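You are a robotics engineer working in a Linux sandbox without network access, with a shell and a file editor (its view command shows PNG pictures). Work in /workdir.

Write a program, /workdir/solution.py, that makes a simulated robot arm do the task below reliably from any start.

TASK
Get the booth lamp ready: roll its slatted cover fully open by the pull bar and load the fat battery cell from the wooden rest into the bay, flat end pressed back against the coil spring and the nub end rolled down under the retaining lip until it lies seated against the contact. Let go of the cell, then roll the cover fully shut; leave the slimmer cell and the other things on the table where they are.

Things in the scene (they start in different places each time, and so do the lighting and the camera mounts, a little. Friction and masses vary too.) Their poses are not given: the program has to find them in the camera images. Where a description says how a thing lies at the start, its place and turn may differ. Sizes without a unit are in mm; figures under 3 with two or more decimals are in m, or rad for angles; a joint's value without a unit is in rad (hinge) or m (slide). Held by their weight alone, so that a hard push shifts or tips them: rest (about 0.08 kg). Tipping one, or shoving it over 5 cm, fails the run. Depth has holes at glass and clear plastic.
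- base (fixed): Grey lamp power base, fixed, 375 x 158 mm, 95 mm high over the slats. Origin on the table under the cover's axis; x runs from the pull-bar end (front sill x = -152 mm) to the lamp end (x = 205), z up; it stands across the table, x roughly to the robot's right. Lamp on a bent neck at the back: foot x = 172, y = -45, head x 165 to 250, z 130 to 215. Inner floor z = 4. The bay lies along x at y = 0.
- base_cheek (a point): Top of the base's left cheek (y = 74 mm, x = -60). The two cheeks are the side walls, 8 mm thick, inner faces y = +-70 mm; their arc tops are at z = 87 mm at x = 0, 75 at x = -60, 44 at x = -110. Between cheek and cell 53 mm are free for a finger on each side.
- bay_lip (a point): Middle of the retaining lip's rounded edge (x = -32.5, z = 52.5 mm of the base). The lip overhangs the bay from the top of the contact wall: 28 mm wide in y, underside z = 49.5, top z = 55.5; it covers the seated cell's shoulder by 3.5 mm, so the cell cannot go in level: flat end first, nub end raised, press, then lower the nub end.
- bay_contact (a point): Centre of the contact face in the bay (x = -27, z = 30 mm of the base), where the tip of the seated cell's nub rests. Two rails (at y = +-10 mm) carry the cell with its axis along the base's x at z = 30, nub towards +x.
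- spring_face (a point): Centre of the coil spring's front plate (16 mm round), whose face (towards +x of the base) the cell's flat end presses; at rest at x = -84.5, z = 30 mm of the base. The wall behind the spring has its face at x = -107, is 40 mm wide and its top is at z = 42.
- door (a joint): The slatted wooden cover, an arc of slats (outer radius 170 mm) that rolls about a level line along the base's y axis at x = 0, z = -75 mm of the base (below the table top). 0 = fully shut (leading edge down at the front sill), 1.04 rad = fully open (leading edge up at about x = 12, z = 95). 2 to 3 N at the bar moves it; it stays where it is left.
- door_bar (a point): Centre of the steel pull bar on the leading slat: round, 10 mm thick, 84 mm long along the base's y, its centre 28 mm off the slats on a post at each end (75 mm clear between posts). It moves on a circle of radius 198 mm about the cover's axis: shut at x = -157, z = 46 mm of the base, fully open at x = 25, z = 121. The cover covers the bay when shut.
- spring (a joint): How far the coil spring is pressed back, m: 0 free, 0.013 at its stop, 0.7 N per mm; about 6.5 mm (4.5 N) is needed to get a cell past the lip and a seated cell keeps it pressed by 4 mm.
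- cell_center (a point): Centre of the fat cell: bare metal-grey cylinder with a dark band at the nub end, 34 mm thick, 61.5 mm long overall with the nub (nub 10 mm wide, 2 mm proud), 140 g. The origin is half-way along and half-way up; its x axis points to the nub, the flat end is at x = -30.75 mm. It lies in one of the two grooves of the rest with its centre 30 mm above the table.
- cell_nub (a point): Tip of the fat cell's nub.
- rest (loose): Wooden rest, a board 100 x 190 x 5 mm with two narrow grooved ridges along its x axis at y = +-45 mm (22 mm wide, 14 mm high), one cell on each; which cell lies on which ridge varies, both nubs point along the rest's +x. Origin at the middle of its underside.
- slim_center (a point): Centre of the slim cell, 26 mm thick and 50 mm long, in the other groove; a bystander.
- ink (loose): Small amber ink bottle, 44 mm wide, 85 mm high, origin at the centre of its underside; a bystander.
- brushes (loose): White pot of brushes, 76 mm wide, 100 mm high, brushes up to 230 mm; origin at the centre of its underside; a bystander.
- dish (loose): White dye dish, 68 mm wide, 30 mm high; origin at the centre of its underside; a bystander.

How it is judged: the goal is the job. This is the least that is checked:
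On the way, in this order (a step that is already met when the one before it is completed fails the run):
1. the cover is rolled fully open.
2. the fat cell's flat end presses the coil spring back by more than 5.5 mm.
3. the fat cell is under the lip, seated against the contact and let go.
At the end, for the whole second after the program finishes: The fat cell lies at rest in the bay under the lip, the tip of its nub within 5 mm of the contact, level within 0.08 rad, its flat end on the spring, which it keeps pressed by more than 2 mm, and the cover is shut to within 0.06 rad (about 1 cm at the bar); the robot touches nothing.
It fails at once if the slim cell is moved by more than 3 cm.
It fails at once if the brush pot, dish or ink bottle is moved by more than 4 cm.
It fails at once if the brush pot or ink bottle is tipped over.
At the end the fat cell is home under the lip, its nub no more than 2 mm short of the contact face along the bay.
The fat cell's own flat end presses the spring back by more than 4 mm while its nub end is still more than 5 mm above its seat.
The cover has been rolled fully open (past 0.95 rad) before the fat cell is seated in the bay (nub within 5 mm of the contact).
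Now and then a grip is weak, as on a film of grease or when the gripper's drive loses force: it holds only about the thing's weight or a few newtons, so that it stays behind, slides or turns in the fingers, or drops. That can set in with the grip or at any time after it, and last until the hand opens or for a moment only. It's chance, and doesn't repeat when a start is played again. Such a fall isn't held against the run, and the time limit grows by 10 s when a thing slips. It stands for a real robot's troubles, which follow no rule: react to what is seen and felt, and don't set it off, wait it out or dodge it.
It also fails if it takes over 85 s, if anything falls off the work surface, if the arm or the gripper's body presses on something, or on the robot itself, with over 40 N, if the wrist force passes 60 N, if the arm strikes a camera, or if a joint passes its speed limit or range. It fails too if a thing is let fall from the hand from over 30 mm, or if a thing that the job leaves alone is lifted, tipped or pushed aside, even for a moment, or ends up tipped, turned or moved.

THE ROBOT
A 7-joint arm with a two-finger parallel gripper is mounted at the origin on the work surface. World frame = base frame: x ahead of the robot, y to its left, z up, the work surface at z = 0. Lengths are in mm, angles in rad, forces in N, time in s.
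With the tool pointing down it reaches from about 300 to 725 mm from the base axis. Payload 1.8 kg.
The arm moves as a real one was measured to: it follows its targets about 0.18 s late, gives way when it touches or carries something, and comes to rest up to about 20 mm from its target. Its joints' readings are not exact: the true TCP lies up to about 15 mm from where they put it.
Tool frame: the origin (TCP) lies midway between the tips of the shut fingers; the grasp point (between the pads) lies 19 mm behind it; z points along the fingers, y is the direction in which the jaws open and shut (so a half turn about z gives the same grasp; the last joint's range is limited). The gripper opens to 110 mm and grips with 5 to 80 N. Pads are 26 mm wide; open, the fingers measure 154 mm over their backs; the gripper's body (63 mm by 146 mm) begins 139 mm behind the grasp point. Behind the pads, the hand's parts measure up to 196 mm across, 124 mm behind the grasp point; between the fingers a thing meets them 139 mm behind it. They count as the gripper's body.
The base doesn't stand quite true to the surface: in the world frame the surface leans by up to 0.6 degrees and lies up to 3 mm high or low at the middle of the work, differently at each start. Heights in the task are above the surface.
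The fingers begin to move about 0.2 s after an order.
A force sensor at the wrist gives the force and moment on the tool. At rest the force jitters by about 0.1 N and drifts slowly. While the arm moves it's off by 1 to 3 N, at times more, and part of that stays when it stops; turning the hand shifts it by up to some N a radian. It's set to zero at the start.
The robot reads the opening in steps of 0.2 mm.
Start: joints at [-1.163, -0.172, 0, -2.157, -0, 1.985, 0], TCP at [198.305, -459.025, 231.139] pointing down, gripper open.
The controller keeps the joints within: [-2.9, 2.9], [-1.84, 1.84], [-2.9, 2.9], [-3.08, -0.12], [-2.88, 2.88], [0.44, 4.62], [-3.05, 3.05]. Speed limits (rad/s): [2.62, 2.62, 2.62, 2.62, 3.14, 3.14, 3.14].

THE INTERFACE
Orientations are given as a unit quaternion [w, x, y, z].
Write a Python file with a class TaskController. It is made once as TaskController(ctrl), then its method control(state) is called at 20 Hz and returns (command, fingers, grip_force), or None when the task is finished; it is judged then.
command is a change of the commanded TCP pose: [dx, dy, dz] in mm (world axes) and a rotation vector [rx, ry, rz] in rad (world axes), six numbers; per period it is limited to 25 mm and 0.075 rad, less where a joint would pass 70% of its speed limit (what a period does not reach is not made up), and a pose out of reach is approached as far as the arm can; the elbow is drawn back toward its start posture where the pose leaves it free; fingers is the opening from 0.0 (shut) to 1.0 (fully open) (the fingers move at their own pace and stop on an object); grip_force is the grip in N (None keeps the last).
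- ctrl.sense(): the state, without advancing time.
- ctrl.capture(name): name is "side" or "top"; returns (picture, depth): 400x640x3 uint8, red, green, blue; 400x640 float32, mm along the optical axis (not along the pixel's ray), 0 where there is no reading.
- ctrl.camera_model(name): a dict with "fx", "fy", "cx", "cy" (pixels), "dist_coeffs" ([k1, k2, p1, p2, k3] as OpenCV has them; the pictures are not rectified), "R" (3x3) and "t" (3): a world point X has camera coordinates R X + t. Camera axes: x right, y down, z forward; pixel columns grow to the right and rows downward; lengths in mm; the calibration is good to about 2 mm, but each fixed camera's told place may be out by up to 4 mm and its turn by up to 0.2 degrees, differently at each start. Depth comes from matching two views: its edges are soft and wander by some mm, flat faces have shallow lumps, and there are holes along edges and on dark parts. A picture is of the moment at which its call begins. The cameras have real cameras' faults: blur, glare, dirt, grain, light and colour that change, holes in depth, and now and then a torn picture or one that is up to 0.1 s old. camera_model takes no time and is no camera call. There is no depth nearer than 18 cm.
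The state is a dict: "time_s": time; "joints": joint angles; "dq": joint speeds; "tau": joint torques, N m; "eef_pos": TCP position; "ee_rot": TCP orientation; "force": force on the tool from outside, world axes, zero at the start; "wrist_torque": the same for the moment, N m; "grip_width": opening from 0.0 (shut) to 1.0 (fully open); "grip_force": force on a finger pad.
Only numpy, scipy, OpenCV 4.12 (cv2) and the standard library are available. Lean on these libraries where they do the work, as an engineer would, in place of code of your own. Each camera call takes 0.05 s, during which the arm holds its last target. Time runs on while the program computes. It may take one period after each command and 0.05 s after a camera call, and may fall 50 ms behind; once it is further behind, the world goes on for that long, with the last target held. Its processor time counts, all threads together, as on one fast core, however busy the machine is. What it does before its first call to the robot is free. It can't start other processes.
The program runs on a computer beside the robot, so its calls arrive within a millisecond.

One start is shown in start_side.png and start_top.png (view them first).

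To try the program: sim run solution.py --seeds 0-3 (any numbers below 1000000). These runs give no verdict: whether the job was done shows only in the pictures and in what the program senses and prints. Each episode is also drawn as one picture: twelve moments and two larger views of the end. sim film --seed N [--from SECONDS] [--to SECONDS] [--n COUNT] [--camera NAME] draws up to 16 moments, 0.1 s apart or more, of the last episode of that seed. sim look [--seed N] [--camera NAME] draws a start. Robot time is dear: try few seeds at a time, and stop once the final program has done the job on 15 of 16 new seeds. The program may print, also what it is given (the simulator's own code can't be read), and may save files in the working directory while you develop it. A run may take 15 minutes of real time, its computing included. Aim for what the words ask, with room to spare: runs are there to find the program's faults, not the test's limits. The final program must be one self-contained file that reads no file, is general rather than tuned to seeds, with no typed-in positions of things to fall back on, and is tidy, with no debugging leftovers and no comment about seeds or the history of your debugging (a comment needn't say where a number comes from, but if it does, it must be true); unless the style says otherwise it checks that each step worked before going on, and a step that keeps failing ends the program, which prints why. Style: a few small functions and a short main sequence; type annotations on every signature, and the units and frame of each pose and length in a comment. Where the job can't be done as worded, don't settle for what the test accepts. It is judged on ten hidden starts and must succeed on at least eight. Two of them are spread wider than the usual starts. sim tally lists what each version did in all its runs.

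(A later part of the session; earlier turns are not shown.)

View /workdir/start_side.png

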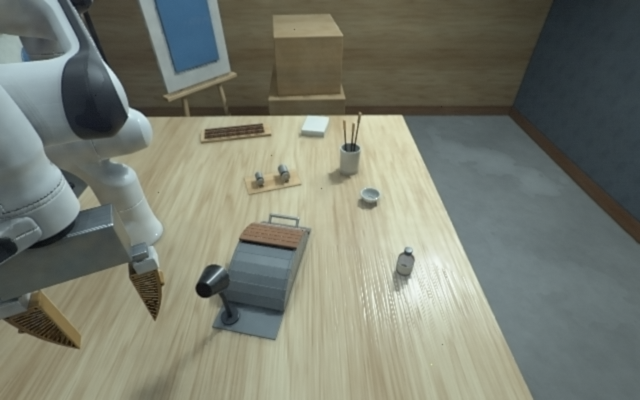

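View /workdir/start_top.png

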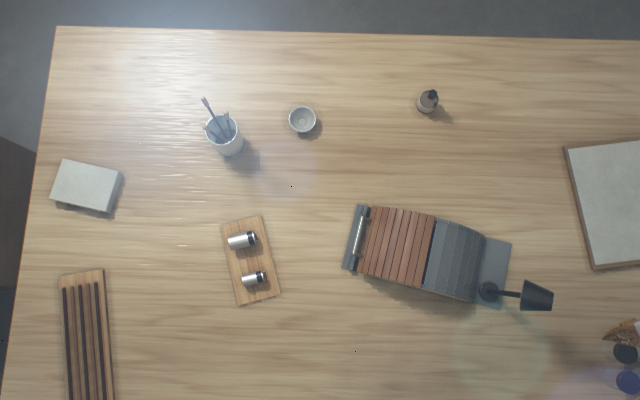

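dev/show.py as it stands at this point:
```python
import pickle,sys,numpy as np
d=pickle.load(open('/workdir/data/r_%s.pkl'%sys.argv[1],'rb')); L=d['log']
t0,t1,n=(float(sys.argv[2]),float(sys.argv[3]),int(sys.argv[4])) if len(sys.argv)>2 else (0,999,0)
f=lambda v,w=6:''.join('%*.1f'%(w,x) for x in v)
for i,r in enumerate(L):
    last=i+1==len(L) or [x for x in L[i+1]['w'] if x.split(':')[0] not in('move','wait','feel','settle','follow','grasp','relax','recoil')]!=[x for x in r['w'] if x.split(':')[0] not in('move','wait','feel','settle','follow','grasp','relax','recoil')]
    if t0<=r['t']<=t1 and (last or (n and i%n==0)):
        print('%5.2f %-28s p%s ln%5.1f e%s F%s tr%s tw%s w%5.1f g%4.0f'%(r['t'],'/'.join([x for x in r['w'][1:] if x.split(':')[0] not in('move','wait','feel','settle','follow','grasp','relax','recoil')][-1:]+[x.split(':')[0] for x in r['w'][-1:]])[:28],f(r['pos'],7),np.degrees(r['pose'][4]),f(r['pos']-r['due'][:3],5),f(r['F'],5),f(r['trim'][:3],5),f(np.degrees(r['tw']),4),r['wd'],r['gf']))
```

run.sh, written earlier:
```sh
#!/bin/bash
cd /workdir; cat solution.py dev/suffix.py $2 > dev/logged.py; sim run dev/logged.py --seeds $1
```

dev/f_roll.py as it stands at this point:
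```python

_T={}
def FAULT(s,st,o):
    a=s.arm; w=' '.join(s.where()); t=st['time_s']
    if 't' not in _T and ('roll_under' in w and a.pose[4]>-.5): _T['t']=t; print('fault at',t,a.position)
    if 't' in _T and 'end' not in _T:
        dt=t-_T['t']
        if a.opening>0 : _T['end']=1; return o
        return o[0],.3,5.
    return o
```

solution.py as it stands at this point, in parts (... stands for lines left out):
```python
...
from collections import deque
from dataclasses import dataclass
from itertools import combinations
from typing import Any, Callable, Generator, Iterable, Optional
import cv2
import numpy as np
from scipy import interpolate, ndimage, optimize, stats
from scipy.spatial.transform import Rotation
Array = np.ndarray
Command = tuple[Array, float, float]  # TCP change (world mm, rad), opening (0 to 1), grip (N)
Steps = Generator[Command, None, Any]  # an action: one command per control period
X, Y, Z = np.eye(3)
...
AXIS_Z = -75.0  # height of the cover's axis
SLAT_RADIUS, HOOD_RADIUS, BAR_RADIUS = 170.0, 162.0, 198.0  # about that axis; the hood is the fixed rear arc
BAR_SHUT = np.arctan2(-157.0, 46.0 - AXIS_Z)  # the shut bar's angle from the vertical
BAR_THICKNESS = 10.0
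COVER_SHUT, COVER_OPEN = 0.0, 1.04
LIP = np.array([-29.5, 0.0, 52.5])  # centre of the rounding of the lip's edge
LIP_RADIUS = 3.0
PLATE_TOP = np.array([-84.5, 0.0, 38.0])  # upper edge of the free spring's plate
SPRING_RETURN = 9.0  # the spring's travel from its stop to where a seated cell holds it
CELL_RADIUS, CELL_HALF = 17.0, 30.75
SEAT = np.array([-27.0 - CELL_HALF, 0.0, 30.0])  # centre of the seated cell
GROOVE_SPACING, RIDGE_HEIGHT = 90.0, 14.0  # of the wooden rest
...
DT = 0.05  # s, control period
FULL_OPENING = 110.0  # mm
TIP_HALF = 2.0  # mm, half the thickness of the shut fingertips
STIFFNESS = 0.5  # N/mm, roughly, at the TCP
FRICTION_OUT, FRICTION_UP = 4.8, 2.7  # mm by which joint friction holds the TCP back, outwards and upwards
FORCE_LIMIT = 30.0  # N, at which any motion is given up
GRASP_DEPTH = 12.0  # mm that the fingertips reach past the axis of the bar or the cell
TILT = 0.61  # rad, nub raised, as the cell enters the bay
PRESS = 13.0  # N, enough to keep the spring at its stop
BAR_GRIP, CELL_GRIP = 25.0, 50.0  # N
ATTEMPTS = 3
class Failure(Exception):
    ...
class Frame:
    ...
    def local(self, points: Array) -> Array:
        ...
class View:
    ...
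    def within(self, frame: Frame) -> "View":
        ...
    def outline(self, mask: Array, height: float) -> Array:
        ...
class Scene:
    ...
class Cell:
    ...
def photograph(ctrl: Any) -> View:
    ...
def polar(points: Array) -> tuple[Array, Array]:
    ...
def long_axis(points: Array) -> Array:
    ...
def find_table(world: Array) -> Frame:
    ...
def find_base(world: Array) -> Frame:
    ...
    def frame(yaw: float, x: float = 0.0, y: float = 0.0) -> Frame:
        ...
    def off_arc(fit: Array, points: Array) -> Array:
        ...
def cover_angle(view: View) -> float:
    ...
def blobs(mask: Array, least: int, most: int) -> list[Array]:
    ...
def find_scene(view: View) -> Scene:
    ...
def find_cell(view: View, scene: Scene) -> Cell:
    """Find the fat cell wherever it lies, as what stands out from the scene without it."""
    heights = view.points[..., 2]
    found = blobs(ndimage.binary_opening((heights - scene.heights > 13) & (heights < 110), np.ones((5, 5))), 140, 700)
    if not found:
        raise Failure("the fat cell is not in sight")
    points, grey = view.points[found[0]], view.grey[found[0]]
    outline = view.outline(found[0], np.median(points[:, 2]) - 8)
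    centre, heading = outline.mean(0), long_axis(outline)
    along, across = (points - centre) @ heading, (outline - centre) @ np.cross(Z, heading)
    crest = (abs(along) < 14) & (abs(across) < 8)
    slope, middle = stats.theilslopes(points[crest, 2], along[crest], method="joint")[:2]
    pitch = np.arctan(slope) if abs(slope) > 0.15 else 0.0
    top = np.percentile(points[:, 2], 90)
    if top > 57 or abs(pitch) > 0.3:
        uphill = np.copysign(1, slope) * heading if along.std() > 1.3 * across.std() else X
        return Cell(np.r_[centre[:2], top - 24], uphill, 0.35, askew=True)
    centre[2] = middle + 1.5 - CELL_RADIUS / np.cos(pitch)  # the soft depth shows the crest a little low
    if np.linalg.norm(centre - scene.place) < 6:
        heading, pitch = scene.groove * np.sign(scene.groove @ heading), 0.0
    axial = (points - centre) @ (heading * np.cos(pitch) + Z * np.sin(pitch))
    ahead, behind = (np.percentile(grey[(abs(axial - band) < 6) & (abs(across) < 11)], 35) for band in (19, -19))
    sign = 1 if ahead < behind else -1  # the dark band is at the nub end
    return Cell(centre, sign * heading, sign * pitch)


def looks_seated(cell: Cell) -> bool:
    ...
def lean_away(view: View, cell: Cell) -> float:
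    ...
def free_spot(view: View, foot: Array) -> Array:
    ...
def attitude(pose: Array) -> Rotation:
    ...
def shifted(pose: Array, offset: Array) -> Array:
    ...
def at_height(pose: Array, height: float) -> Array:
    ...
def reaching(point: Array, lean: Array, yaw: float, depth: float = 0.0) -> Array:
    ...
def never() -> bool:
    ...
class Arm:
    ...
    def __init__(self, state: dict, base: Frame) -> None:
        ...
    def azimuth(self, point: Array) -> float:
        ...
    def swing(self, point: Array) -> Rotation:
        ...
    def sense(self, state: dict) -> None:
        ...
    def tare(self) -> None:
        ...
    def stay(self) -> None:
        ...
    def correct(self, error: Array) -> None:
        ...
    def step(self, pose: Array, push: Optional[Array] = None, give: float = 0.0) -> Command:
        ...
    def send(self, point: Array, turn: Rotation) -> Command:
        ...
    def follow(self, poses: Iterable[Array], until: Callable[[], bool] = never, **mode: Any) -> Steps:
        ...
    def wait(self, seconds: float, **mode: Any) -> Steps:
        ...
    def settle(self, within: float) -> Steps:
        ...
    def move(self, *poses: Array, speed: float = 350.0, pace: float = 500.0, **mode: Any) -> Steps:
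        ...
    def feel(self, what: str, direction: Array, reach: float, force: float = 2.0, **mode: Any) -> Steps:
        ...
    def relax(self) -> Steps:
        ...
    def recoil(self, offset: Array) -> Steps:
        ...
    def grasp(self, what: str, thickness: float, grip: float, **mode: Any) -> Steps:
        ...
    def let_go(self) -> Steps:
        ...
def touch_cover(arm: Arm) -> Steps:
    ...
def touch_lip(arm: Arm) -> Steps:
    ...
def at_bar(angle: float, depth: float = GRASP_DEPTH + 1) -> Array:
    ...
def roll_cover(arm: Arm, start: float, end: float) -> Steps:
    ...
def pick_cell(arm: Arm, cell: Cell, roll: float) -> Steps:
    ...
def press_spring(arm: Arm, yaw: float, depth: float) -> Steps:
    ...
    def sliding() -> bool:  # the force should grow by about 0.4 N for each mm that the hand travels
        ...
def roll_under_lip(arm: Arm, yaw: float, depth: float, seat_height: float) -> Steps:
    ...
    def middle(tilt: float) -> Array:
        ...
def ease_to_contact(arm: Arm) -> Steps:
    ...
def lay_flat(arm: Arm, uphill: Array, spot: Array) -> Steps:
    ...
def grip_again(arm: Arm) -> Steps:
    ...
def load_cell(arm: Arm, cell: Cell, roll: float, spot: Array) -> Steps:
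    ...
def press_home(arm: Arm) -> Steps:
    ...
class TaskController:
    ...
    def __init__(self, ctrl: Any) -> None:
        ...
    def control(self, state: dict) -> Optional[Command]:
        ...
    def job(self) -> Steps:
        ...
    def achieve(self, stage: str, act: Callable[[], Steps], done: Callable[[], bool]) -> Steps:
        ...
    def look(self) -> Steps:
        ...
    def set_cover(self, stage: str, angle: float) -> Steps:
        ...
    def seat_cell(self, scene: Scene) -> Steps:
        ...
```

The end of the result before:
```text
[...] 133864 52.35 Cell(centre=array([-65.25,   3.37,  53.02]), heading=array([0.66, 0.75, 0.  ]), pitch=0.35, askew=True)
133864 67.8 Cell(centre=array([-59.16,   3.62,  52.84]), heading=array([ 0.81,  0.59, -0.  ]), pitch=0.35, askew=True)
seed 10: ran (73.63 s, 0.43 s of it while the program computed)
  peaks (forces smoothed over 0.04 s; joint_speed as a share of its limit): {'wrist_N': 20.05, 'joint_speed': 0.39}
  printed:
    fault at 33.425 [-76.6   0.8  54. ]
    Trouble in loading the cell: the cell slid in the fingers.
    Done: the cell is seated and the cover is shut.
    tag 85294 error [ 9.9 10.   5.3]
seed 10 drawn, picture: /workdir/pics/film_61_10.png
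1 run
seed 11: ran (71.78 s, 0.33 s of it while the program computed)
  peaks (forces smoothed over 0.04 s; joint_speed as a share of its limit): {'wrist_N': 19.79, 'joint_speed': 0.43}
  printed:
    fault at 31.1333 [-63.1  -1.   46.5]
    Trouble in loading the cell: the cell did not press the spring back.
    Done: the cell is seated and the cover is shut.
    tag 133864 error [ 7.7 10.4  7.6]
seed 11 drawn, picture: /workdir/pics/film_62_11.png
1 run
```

```bash
cd /workdir; python3 - <<'E'
s=open('solution.py').read()
a='''        uphill = np.copysign(1, slope) * heading if along.std() > 1.3 * across.std() else X
        return Cell(np.r_[centre[:2], top - 24], uphill, 0.35, askew=True)
'''
assert a in s
s=s.replace(a,'''        standing = abs(slope) < 0.25 and along.std() < 1.6 * across.std()
        return Cell(np.r_[centre[:2], top - 24], X if standing else np.copysign(1, slope) * heading, 0.35, askew=True)
''')
open('solution.py','w').write(s)
s=open('dev/f_roll.py').read().replace("a.pose[4]>-.5","a.pose[4]>-.12"); open('dev/f_late.py','w').write(s)
E
python3 dev/show.py 85294 33.3 44 3 | cut -c1-150; dev/run.sh 12 dev/f_hover.py; dev/run.sh 13 dev/f_late.py; dev/run.sh 14 dev/f_bar.py; dev/run.sh 15 dev/f_stay.py; sim tally | tail -8
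```

```text
33.38 roll_under_lip:553/follow    p  -76.7    0.9   54.2 ln-29.2 e  0.0  0.7  5.5 F 12.0 -1.2 11.7 tr-46.1  0.8 -9.5 tw-0.0 4.9 0.4 w 30.6 g  50
33.42 roll_under_lip:553/follow    p  -76.6    0.8   54.0 ln-28.3 e  0.1  0.7  5.6 F 12.7 -1.8 12.6 tr-46.3  0.4 -9.6 tw-0.0 5.3 0.6 w 30.6 g  50
33.52 load_cell:591/recoil         p  -87.4    2.0   47.2 ln-32.2 e-22.7  1.9 -1.2 F  5.3 -1.2  7.7 tr 13.7  2.8 11.0 tw-0.5 2.8 1.1 w 32.6 g   5
33.67 load_cell:591/recoil         p  -91.6    3.4   44.1 ln-32.2 e-26.9  3.3 -4.3 F -3.1 -0.2  2.3 tr 28.0  0.5 18.5 tw-0.9 1.3 1.2 w 32.9 g   3
33.83 load_cell:591/recoil         p  -59.5    5.7   47.4 ln-32.2 e  5.2  5.6 -0.9 F  0.9  1.0 -1.7 tr 30.8 -2.0 19.3 tw-0.8 1.0 1.1 w 33.1 g   2
33.98 load_cell:591/recoil         p  -35.1    4.4   58.4 ln-32.2 e 29.6  4.2 10.0 F  5.1  0.3  1.2 tr 19.3 -4.3 16.5 tw-0.8 0.1 1.9 w 33.1 g   2
34.12 load_cell:591/recoil         p  -57.8    0.3   57.4 ln-32.2 e  6.9  0.1  9.0 F -1.3  0.1  1.4 tr 11.7 -4.4 12.2 tw-0.8-0.3-0.1 w 33.1 g   2
34.23 load_cell:591/recoil         p  -65.4   -5.1   52.5 ln-32.2 e -0.6 -5.2  4.1 F -3.3 -1.8 -0.4 tr  9.9 -3.7 10.3 tw-0.4-0.1-0.8 w 33.1 g   2
34.27 grip_again:578/follow        p  -63.4   -6.4   50.8 ln-32.2 e  0.0  0.0  0.0 F  0.0  0.0  0.0 tr  9.9 -3.7 10.3 tw-0.2 0.0-0.7 w 33.1 g   2
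34.42 grip_again:578/follow        p  -53.4   -5.1   50.4 ln-32.2 e 10.0  1.3  0.1 F  3.7  1.9  0.5 tr  6.5 -4.1 10.4 tw-0.2 0.1 0.3 w 33.1 g   2
34.58 grip_again:578/follow        p  -57.9   -6.1   49.9 ln-32.2 e  5.6  0.3  2.1 F  1.8  1.2  0.9 tr  2.5 -4.8  9.5 tw-0.1 0.0-0.1 w 33.1 g   2
34.73 grip_again:578/follow        p  -63.5   -9.4   48.0 ln-32.2 e -0.1 -3.0  3.5 F  0.2  1.1  0.5 tr  2.0 -3.9  7.9 tw 0.1 0.0-0.7 w 33.1 g   2
34.88 grip_again:578/follow        p  -61.6  -10.7   44.0 ln-32.2 e  1.8 -4.2  3.0 F  2.7  1.7  0.5 tr  1.4 -1.5  6.3 tw 0.3-0.0-0.6 w 33.1 g   2
35.02 grip_again:578/follow        p  -61.5  -10.3   38.4 ln-32.2 e  1.9 -3.9  1.0 F  1.6  1.1  0.6 tr -0.1  1.2  5.5 tw 0.4-0.1-0.7 w 33.1 g   2
35.17 grip_again:578/follow        p  -62.0  -10.5   33.6 ln-32.2 e  1.4 -4.0 -0.2 F  2.1  0.8  0.4 tr -1.3  4.3  5.4 tw 0.4-0.1-0.7 w 33.1 g   2
35.33 grip_again:578/follow        p  -62.0   -9.9   31.3 ln-32.2 e  1.4 -3.5  1.1 F  2.5  0.8  1.8 tr -2.5  6.7  5.2 tw 0.5-0.0-0.7 w 33.1 g   2
35.48 grip_again:578/follow        p  -61.7   -8.5   29.3 ln-32.2 e  1.7 -2.1  2.6 F  3.0  1.0  2.3 tr -3.8  8.1  4.0 tw 0.5 0.1-0.6 w 33.1 g   2
35.62 grip_again:580/follow        p  -61.7   -7.7   26.3 ln-32.2 e  0.1  0.5 -1.7 F  3.1  1.1  4.8 tr -3.9  7.9  4.5 tw 0.5 0.2-0.4 w 33.1 g   3
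35.77 grip_again:580/follow        p  -61.7   -7.0   26.6 ln-32.2 e  0.1  1.2 -1.4 F  1.6  1.5  1.4 tr -3.9  7.4  6.1 tw 0.4 0.2-0.4 w 37.8 g   0
35.88 grip_again:580/follow        p  -61.9   -6.5   26.9 ln-32.2 e -0.1  1.7 -1.1 F  1.6  1.5  1.4 tr -3.9  6.6  6.7 tw 0.4 0.2-0.4 w 40.8 g   0
35.92 grip_again:581/follow        p  -61.9   -6.4   27.0 ln-32.2 e -0.1  1.7 -1.1 F  2.1  1.3  1.6 tr -3.9  6.0  7.0 tw 0.4 0.2-0.4 w 41.1 g   0
36.08 grip_again:581/follow        p  -62.0   -6.4   27.0 ln-32.2 e -0.2  1.7 -1.1 F  1.6  1.3  1.7 tr -3.8  4.0  8.2 tw 0.4 0.2-0.4 w 41.1 g   0
36.23 grip_again:581/follow        p  -62.2   -6.1   27.3 ln-32.2 e -0.4  2.0 -0.8 F  1.1  1.0  1.7 tr -3.7  2.2  9.0 tw 0.3 0.1-0.4 w 29.4 g  49
36.38 grip_again:581/follow        p  -62.4   -5.9   27.8 ln-32.2 e -0.6  2.2 -0.3 F  1.6  1.1  0.8 tr -3.3 -0.0  9.2 tw 0.2 0.1-0.3 w 29.4 g  49
36.52 lay_flat:569/follow          p  -62.4   -5.9   27.8 ln-32.2 e -0.6  2.2 -0.3 F  1.9  1.2  0.8 tr -3.0 -1.8  9.3 tw 0.2 0.1-0.3 w 29.4 g  49
36.67 lay_flat:569/follow          p  -62.9   -5.4   30.1 ln-32.2 e -1.1  2.8 -1.6 F  1.9  1.6 -0.1 tr -2.8 -2.4  9.4 tw 0.0-0.0-0.3 w 29.1 g  49
36.83 lay_flat:569/follow          p  -63.6   -4.0   43.1 ln-32.2 e -1.8  4.2 -2.6 F  1.9  1.7 -1.2 tr -2.7 -2.7  9.5 tw-0.6-0.2 0.0 w 29.1 g  49
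36.98 lay_flat:569/follow          p  -62.3   -5.8   70.8 ln-28.6 e -0.5  2.3 -0.4 F  1.9  1.8 -0.5 tr -2.6 -2.9  9.6 tw-1.2 0.0 0.7 w 29.1 g  49
37.12 lay_flat:569/follow          p  -65.6   -8.6  104.5 ln-20.2 e -1.6  3.0  1.9 F  3.1  1.9  1.1 tr -2.6 -3.0  9.5 tw-1.6 0.4 0.9 w 29.1 g  49
37.27 lay_flat:569/follow          p  -79.8  -20.3  127.6 ln-10.8 e -6.7  4.9  6.1 F  0.2  1.5  1.5 tr -2.0 -3.5  9.1 tw-1.1 0.7 1.2 w 29.1 g  49
37.42 lay_flat:569/follow          p  -88.1  -42.0  135.0 ln -1.2 e -2.6  1.8  4.9 F  1.4  1.7  2.7 tr -1.6 -3.7  8.6 tw-0.3 0.5 1.3 w 29.1 g  49
37.58 lay_flat:569/follow          p  -98.5  -64.0  136.1 ln  8.2 e  0.6  0.5  2.5 F  2.9  1.9  0.8 tr -1.6 -3.8  8.2 tw 0.3 0.1 1.3 w 29.1 g  49
37.73 lay_flat:569/follow          p -115.4  -86.2  136.5 ln 16.8 e -2.4 -0.6  3.1 F  1.0  2.3  0.6 tr -1.5 -3.8  7.9 tw 0.7-0.0 1.1 w 29.1 g  49
37.88 lay_flat:569/follow          p -126.3 -106.9  130.6 ln 23.6 e  0.0 -1.3  2.4 F  2.1  1.5  1.3 tr -1.4 -3.7  7.6 tw 0.7-0.2 0.8 w 29.1 g  49
38.02 lay_flat:569/follow          p -133.9 -125.0  116.7 ln 27.5 e  4.0 -1.9  0.7 F  2.5  1.4 -0.1 tr -1.7 -3.5  7.5 tw 0.6-0.4 0.8 w 29.1 g  49
38.17 lay_flat:569/follow          p -146.5 -140.4   97.7 ln 28.6 e -0.5 -5.0  1.4 F  2.9  0.7  0.9 tr -1.8 -3.2  7.4 tw 0.3-0.8 0.7 w 29.1 g  49
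38.33 lay_flat:569/follow          p -151.8 -149.8   78.0 ln 28.6 e -1.7 -8.3  3.0 F  1.9  0.8 -0.3 tr -1.5 -2.3  7.1 tw 0.1-1.1 0.6 w 29.1 g  49
38.48 lay_flat:570/follow          p -148.8 -150.3   60.4 ln 28.6 e  2.6 -6.7 -0.8 F  2.1  1.4 -0.2 tr -1.9 -0.4  7.0 tw 0.2-0.6 0.7 w 29.1 g  49
38.62 lay_flat:570/follow          p -148.4 -152.7   52.5 ln 28.6 e  3.3 -8.6 -4.2 F  2.2  1.0 -0.7 tr -3.7  3.3  8.7 tw 0.6 0.2 0.4 w 29.1 g  49
38.67 lay_flat:570/follow          p -150.0 -151.9   53.5 ln 28.6 e  1.8 -7.7 -2.7 F  1.4  0.9 -0.5 tr -4.0  4.6  9.2 tw 0.4 0.3 0.2 w 29.1 g  49
38.77 lay_flat:572/follow          p -153.0 -147.3   57.1 ln 28.6 e -1.2 -3.0  1.6 F -0.0 -0.1  1.2 tr -3.8  6.0  9.0 tw-0.2 0.3-0.2 w 29.1 g  49
38.92 lay_flat:572/follow          p -154.2 -144.1   58.9 ln 28.6 e -2.3  0.2  4.9 F -0.1 -0.1  1.4 tr -2.3  6.2  6.9 tw-0.3-0.0 0.3 w 29.1 g  49
39.08 lay_flat:572/follow          p -153.0 -144.8   54.3 ln 28.6 e -1.1 -0.5  3.3 F  0.4 -0.2  1.4 tr -1.5  6.2  4.9 tw-0.2-0.3 0.5 w 29.1 g  49
39.23 lay_flat:572/follow          p -151.8 -147.0   47.7 ln 28.6 e  0.1 -2.6  0.1 F  0.1 -0.4  0.1 tr -1.4  7.2  4.4 tw 0.2-0.2 0.5 w 29.1 g  49
39.38 lay_flat:572/follow          p -152.0 -147.5   43.9 ln 28.6 e -0.1 -3.2 -0.1 F  0.1 -0.2  0.9 tr -1.4  9.0  4.5 tw 0.4-0.1 0.4 w 29.1 g  49
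39.52 lay_flat:572/follow          p -152.7 -145.4   41.9 ln 28.6 e -0.8 -1.1  1.5 F  0.5 -0.4  1.7 tr -1.1 10.0  4.0 tw 0.2-0.2 0.4 w 29.1 g  49
39.67 lay_flat:572/follow          p -151.9 -144.9   37.4 ln 28.6 e -0.0 -0.6  0.5 F  0.5 -0.3  0.4 tr -0.8 10.3  3.5 tw 0.2-0.2 0.4 w 29.1 g  49
39.83 lay_flat:572/follow          p -151.1 -145.8   32.4 ln 28.6 e  0.8 -1.5 -0.8 F  0.1 -0.4  0.9 tr -1.2 11.0  3.7 tw 0.3-0.1 0.4 w 29.1 g  49
39.98 lay_flat:572/follow          p -152.1 -144.8   30.1 ln 28.6 e -0.2 -0.5  0.4 F  0.3 -0.5  0.8 tr -1.3 11.7  3.8 tw 0.3-0.0 0.3 w 29.1 g  49
40.12 lay_flat:572/follow          p -152.6 -143.7   27.0 ln 28.6 e -0.7  0.6  1.0 F  0.1  0.1  1.6 tr -0.9 11.5  3.3 tw 0.2-0.1 0.3 w 29.1 g  49
40.27 lay_flat:572/follow          p -151.4 -144.6   22.1 ln 28.6 e  0.5 -0.2 -0.3 F  0.7 -0.3  0.8 tr -1.0 11.4  3.2 tw 0.2-0.1 0.3 w 29.1 g  49
40.42 lay_flat:572/follow          p -151.3 -144.9   18.5 ln 28.6 e  0.6 -0.5 -0.3 F  0.6 -0.5  1.4 tr -1.5 11.7  3.5 tw 0.3 0.0 0.3 w 29.1 g  49
40.58 lay_flat:572/follow          p -152.6 -143.9   16.0 ln 28.6 e -0.7  0.4  0.8 F -0.2 -0.5  1.4 tr -1.3 11.7  3.2 tw 0.2-0.0 0.2 w 29.1 g  49
40.73 lay_flat:572/follow          p -152.1 -144.2   11.9 ln 28.6 e -0.2  0.1  0.3 F  0.0  0.1  1.4 tr -1.0 11.5  3.0 tw 0.2-0.0 0.2 w 29.1 g  49
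40.77 lay_flat:572/follow          p -151.6 -144.5   10.3 ln 28.6 e  0.3 -0.2 -0.1 F  0.6 -0.9  1.4 tr -1.1 11.6  3.0 tw 0.2-0.0 0.2 w 29.1 g  49
40.88 let_go:431/relax             p -151.8 -144.5    8.4 ln 28.6 e -0.4  0.2 -0.6 F  0.8 -1.2  3.4 tr -0.7 10.3  5.8 tw 0.2-0.1 0.2 w 29.4 g  49
41.02 let_go:431/relax             p -152.2 -143.1    8.7 ln 28.6 e -0.8  1.6 -0.4 F -0.1 -1.2  3.3 tr  0.2  8.4 10.2 tw 0.1-0.1 0.2 w 29.4 g  49
41.08 let_go:431/relax             p -152.0 -142.6    8.9 ln 28.6 e -0.5  2.1 -0.2 F  0.0 -0.7  3.4 tr  0.3  7.7 11.6 tw 0.1-0.1 0.3 w 29.4 g  49
41.17 let_go:433/follow            p -151.6 -142.1    9.2 ln 28.6 e  0.1  0.2  0.2 F  0.3 -0.9  2.3 tr  0.2  7.7 11.5 tw 0.0-0.1 0.4 w 29.4 g  49
41.33 let_go:433/follow            p -151.4 -141.4    9.8 ln 28.6 e  0.3  1.0  0.8 F  0.3 -0.3  1.6 tr  0.1  7.2 11.1 tw-0.1-0.1 0.4 w 29.4 g  49
41.48 let_go:433/follow            p -151.6 -141.3    9.9 ln 28.6 e  0.1  1.1  0.9 F  0.4 -0.3  2.2 tr  0.0  6.2 10.3 tw-0.1-0.1 0.4 w 49.8 g   0
41.58 let_go:433/follow            p -151.8 -141.3    9.9 ln 28.6 e -0.1  1.0  0.9 F  0.3 -0.3  2.3 tr  0.0  5.6  9.7 tw-0.1-0.1 0.3 w 51.3 g   0
41.62 let_go:434/follow            p -151.9 -141.4    9.9 ln 28.6 e -0.2  1.0  0.9 F  0.3 -0.3  2.3 tr  0.1  5.3  9.4 tw-0.1-0.1 0.3 w 51.3 g   0
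41.77 let_go:434/follow            p -151.7 -141.3   10.0 ln 28.6 e -0.2  1.1  0.7 F  0.3 -0.2  1.9 tr  0.1  4.8  9.1 tw-0.1-0.1 0.3 w 51.3 g   0
41.92 let_go:434/follow            p -146.9 -139.2   13.4 ln 28.6 e  1.3  3.2 -1.9 F  0.7 -0.7  1.6 tr -0.0  4.4  9.3 tw-0.6 0.4-0.4 w 51.3 g   0
42.08 let_go:434/follow            p -140.2 -136.7   27.1 ln 28.6 e  1.5  5.6 -0.1 F -0.6 -0.2  2.9 tr -0.4  3.3  9.6 tw-0.8 0.5-0.7 w 51.3 g   0
42.23 look:661/follow              p -136.1 -134.7   44.1 ln 28.6 e  0.0  7.7  6.6 F  0.1 -0.0  3.7 tr -0.5  1.4  8.4 tw-1.3-0.0-0.5 w 51.3 g   0
42.38 look:661/follow              p -133.6 -137.5   48.7 ln 28.5 e  0.5  4.8  4.4 F  0.4 -0.7  2.0 tr -0.6  0.4  7.4 tw-1.7-0.3-0.2 w 51.3 g   0
42.52 look:661/follow              p -131.8 -143.0   53.2 ln 27.9 e  1.2 -0.7 -5.2 F  0.6 -1.4  0.4 tr -0.7  0.3  7.6 tw-0.9 0.1-0.6 w 51.3 g   0
42.67 look:661/follow              p -130.6 -142.3   79.1 ln 26.5 e -1.0 -0.3 -2.9 F  0.2 -0.5 -0.3 tr -0.7  0.4  7.8 tw-0.2 0.1-1.0 w 51.3 g   0
42.83 look:661/follow              p -123.1 -137.4  116.6 ln 24.2 e -2.2  3.8  4.1 F -0.1  0.4  3.2 tr -0.6  0.2  7.7 tw-0.7-0.3-0.9 w 51.3 g   0
42.98 look:661/follow              p -104.4 -139.9  146.9 ln 21.1 e  0.1 -0.0  2.1 F -0.1 -1.5  2.3 tr -0.5  0.2  7.6 tw-1.0-0.7-0.8 w 51.3 g   0
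43.12 look:661/follow              p  -81.6 -138.7  177.0 ln 17.6 e -0.9 -0.8  3.1 F -0.6 -2.2  2.0 tr -0.5  0.2  7.5 tw-1.3-0.9-0.7 w 51.3 g   0
43.27 look:661/follow              p  -52.5 -133.3  202.7 ln 13.9 e -0.9  2.2  5.3 F -0.5 -0.3  4.1 tr -0.4  0.1  7.2 tw-1.7-0.9-0.6 w 51.3 g   0
43.42 look:661/follow              p  -18.6 -131.9  216.7 ln 10.4 e  0.9  0.8  1.4 F  0.4 -0.6  2.5 tr -0.5  0.1  7.1 tw-1.7-0.9-0.6 w 51.3 g   0
43.58 look:661/follow              p   12.9 -129.5  229.5 ln  7.1 e -0.2  0.5  1.3 F -0.2 -1.6  3.5 tr -0.5  0.0  7.0 tw-1.8-0.9-0.6 w 51.3 g   0
43.73 look:661/follow              p   43.9 -125.9  241.0 ln  4.2 e -0.5  1.5  4.0 F  0.9  0.2  3.0 tr -0.5 -0.0  6.8 tw-2.2-0.8-0.6 w 51.3 g   0
43.88 look:661/follow              p   72.7 -125.3  245.0 ln  2.0 e  0.1 -0.3  2.1 F  0.6 -1.0  2.1 tr -0.5 -0.1  6.6 tw-2.4-0.8-0.7 w 51.3 g   0
seed 12: ran (52.63 s, 0.18 s of it while the program computed)
  peaks (forces smoothed over 0.04 s; joint_speed as a share of its limit): {'wrist_N': 28.73, 'joint_speed': 0.38}
  printed:
    fault at 28.9 [-50.9  -6.4  70.6]
    Done: the cell is seated and the cover is shut.
    tag 119925 error [11.  11.2  2.4]
seed 12 drawn, picture: /workdir/pics/film_63_12.png
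1 run
seed 13: ran (56.29 s, 0.39 s of it while the program computed)
  peaks (forces smoothed over 0.04 s; joint_speed as a share of its limit): {'wrist_N': 18.25, 'joint_speed': 0.31}
  printed:
    fault at 35.4833 [-64.6  -1.8  25.1]
    Trouble in loading the cell: the cell slid in the fingers.
    Trouble in loading the cell: the cell did not go under the lip.
    Trouble in loading the cell: the fingers got no firm hold of the cell.
    Stopped: loading the cell failed 3 times.
    tag 135605 error [12.7  6.4 -2.1]
seed 13 drawn, picture: /workdir/pics/film_64_13.png
1 run
seed 14: ran (51.93 s, 0.23 s of it while the program computed)
  peaks (forces smoothed over 0.04 s; joint_speed as a share of its limit): {'wrist_N': 19.84, 'joint_speed': 0.46}
  printed:
    fault at 11.0 [-89.5  -1.2  86. ]
    Done: the cell is seated and the cover is shut.
    tag 131050 error [13.7  1.5  4.7]
seed 14 drawn, picture: /workdir/pics/film_65_14.png
1 run
seed 15: ran (36.27 s, 0.22 s of it while the program computed)
  peaks (forces smoothed over 0.04 s; joint_speed as a share of its limit): {'wrist_N': 9.62, 'joint_speed': 0.32}
  printed:
    fault at 26.2583 [-299.3 -198.8   24.5]
    Trouble in loading the cell: the thing held slipped out of the fingers.
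    Trouble in loading the cell: the fat cell is not in sight.
    Trouble in loading the cell: the fat cell is not in sight.
    Stopped: loading the cell failed 3 times.
    tag 127584 error [9.5 6.3 3.2]
seed 15 drawn, picture: /workdir/pics/film_66_15.png
1 run
version 11, dev/logged.py: 1 runs, on seeds 11; peak wrist force 32 N, highest fall 20 mm, largest shift of a thing to be left alone 0 mm
version 12, dev/logged.py: 1 runs, on seeds 10; peak wrist force 20 N, highest fall 0 mm, largest shift of a thing to be left alone 1 mm
version 13, dev/logged.py: 1 runs, on seeds 11; peak wrist force 20 N, highest fall 3 mm, largest shift of a thing to be left alone 0 mm
version 14, dev/logged.py: 1 runs, on seeds 12; peak wrist force 29 N, highest fall 6 mm, largest shift of a thing to be left alone 2 mm
version 15, dev/logged.py: 1 runs, on seeds 13; peak wrist force 18 N, highest fall 0 mm, largest shift of a thing to be left alone 3 mm
version 16, dev/logged.py: 1 runs, on seeds 14; peak wrist force 20 N, highest fall 0 mm, largest shift of a thing to be left alone 1 mm
version 17, dev/logged.py: 1 runs, on seeds 15; peak wrist force 10 N, highest fall 28 mm, largest shift of a thing to be left alone 0 mm
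The program as it stands hasn't run.
```

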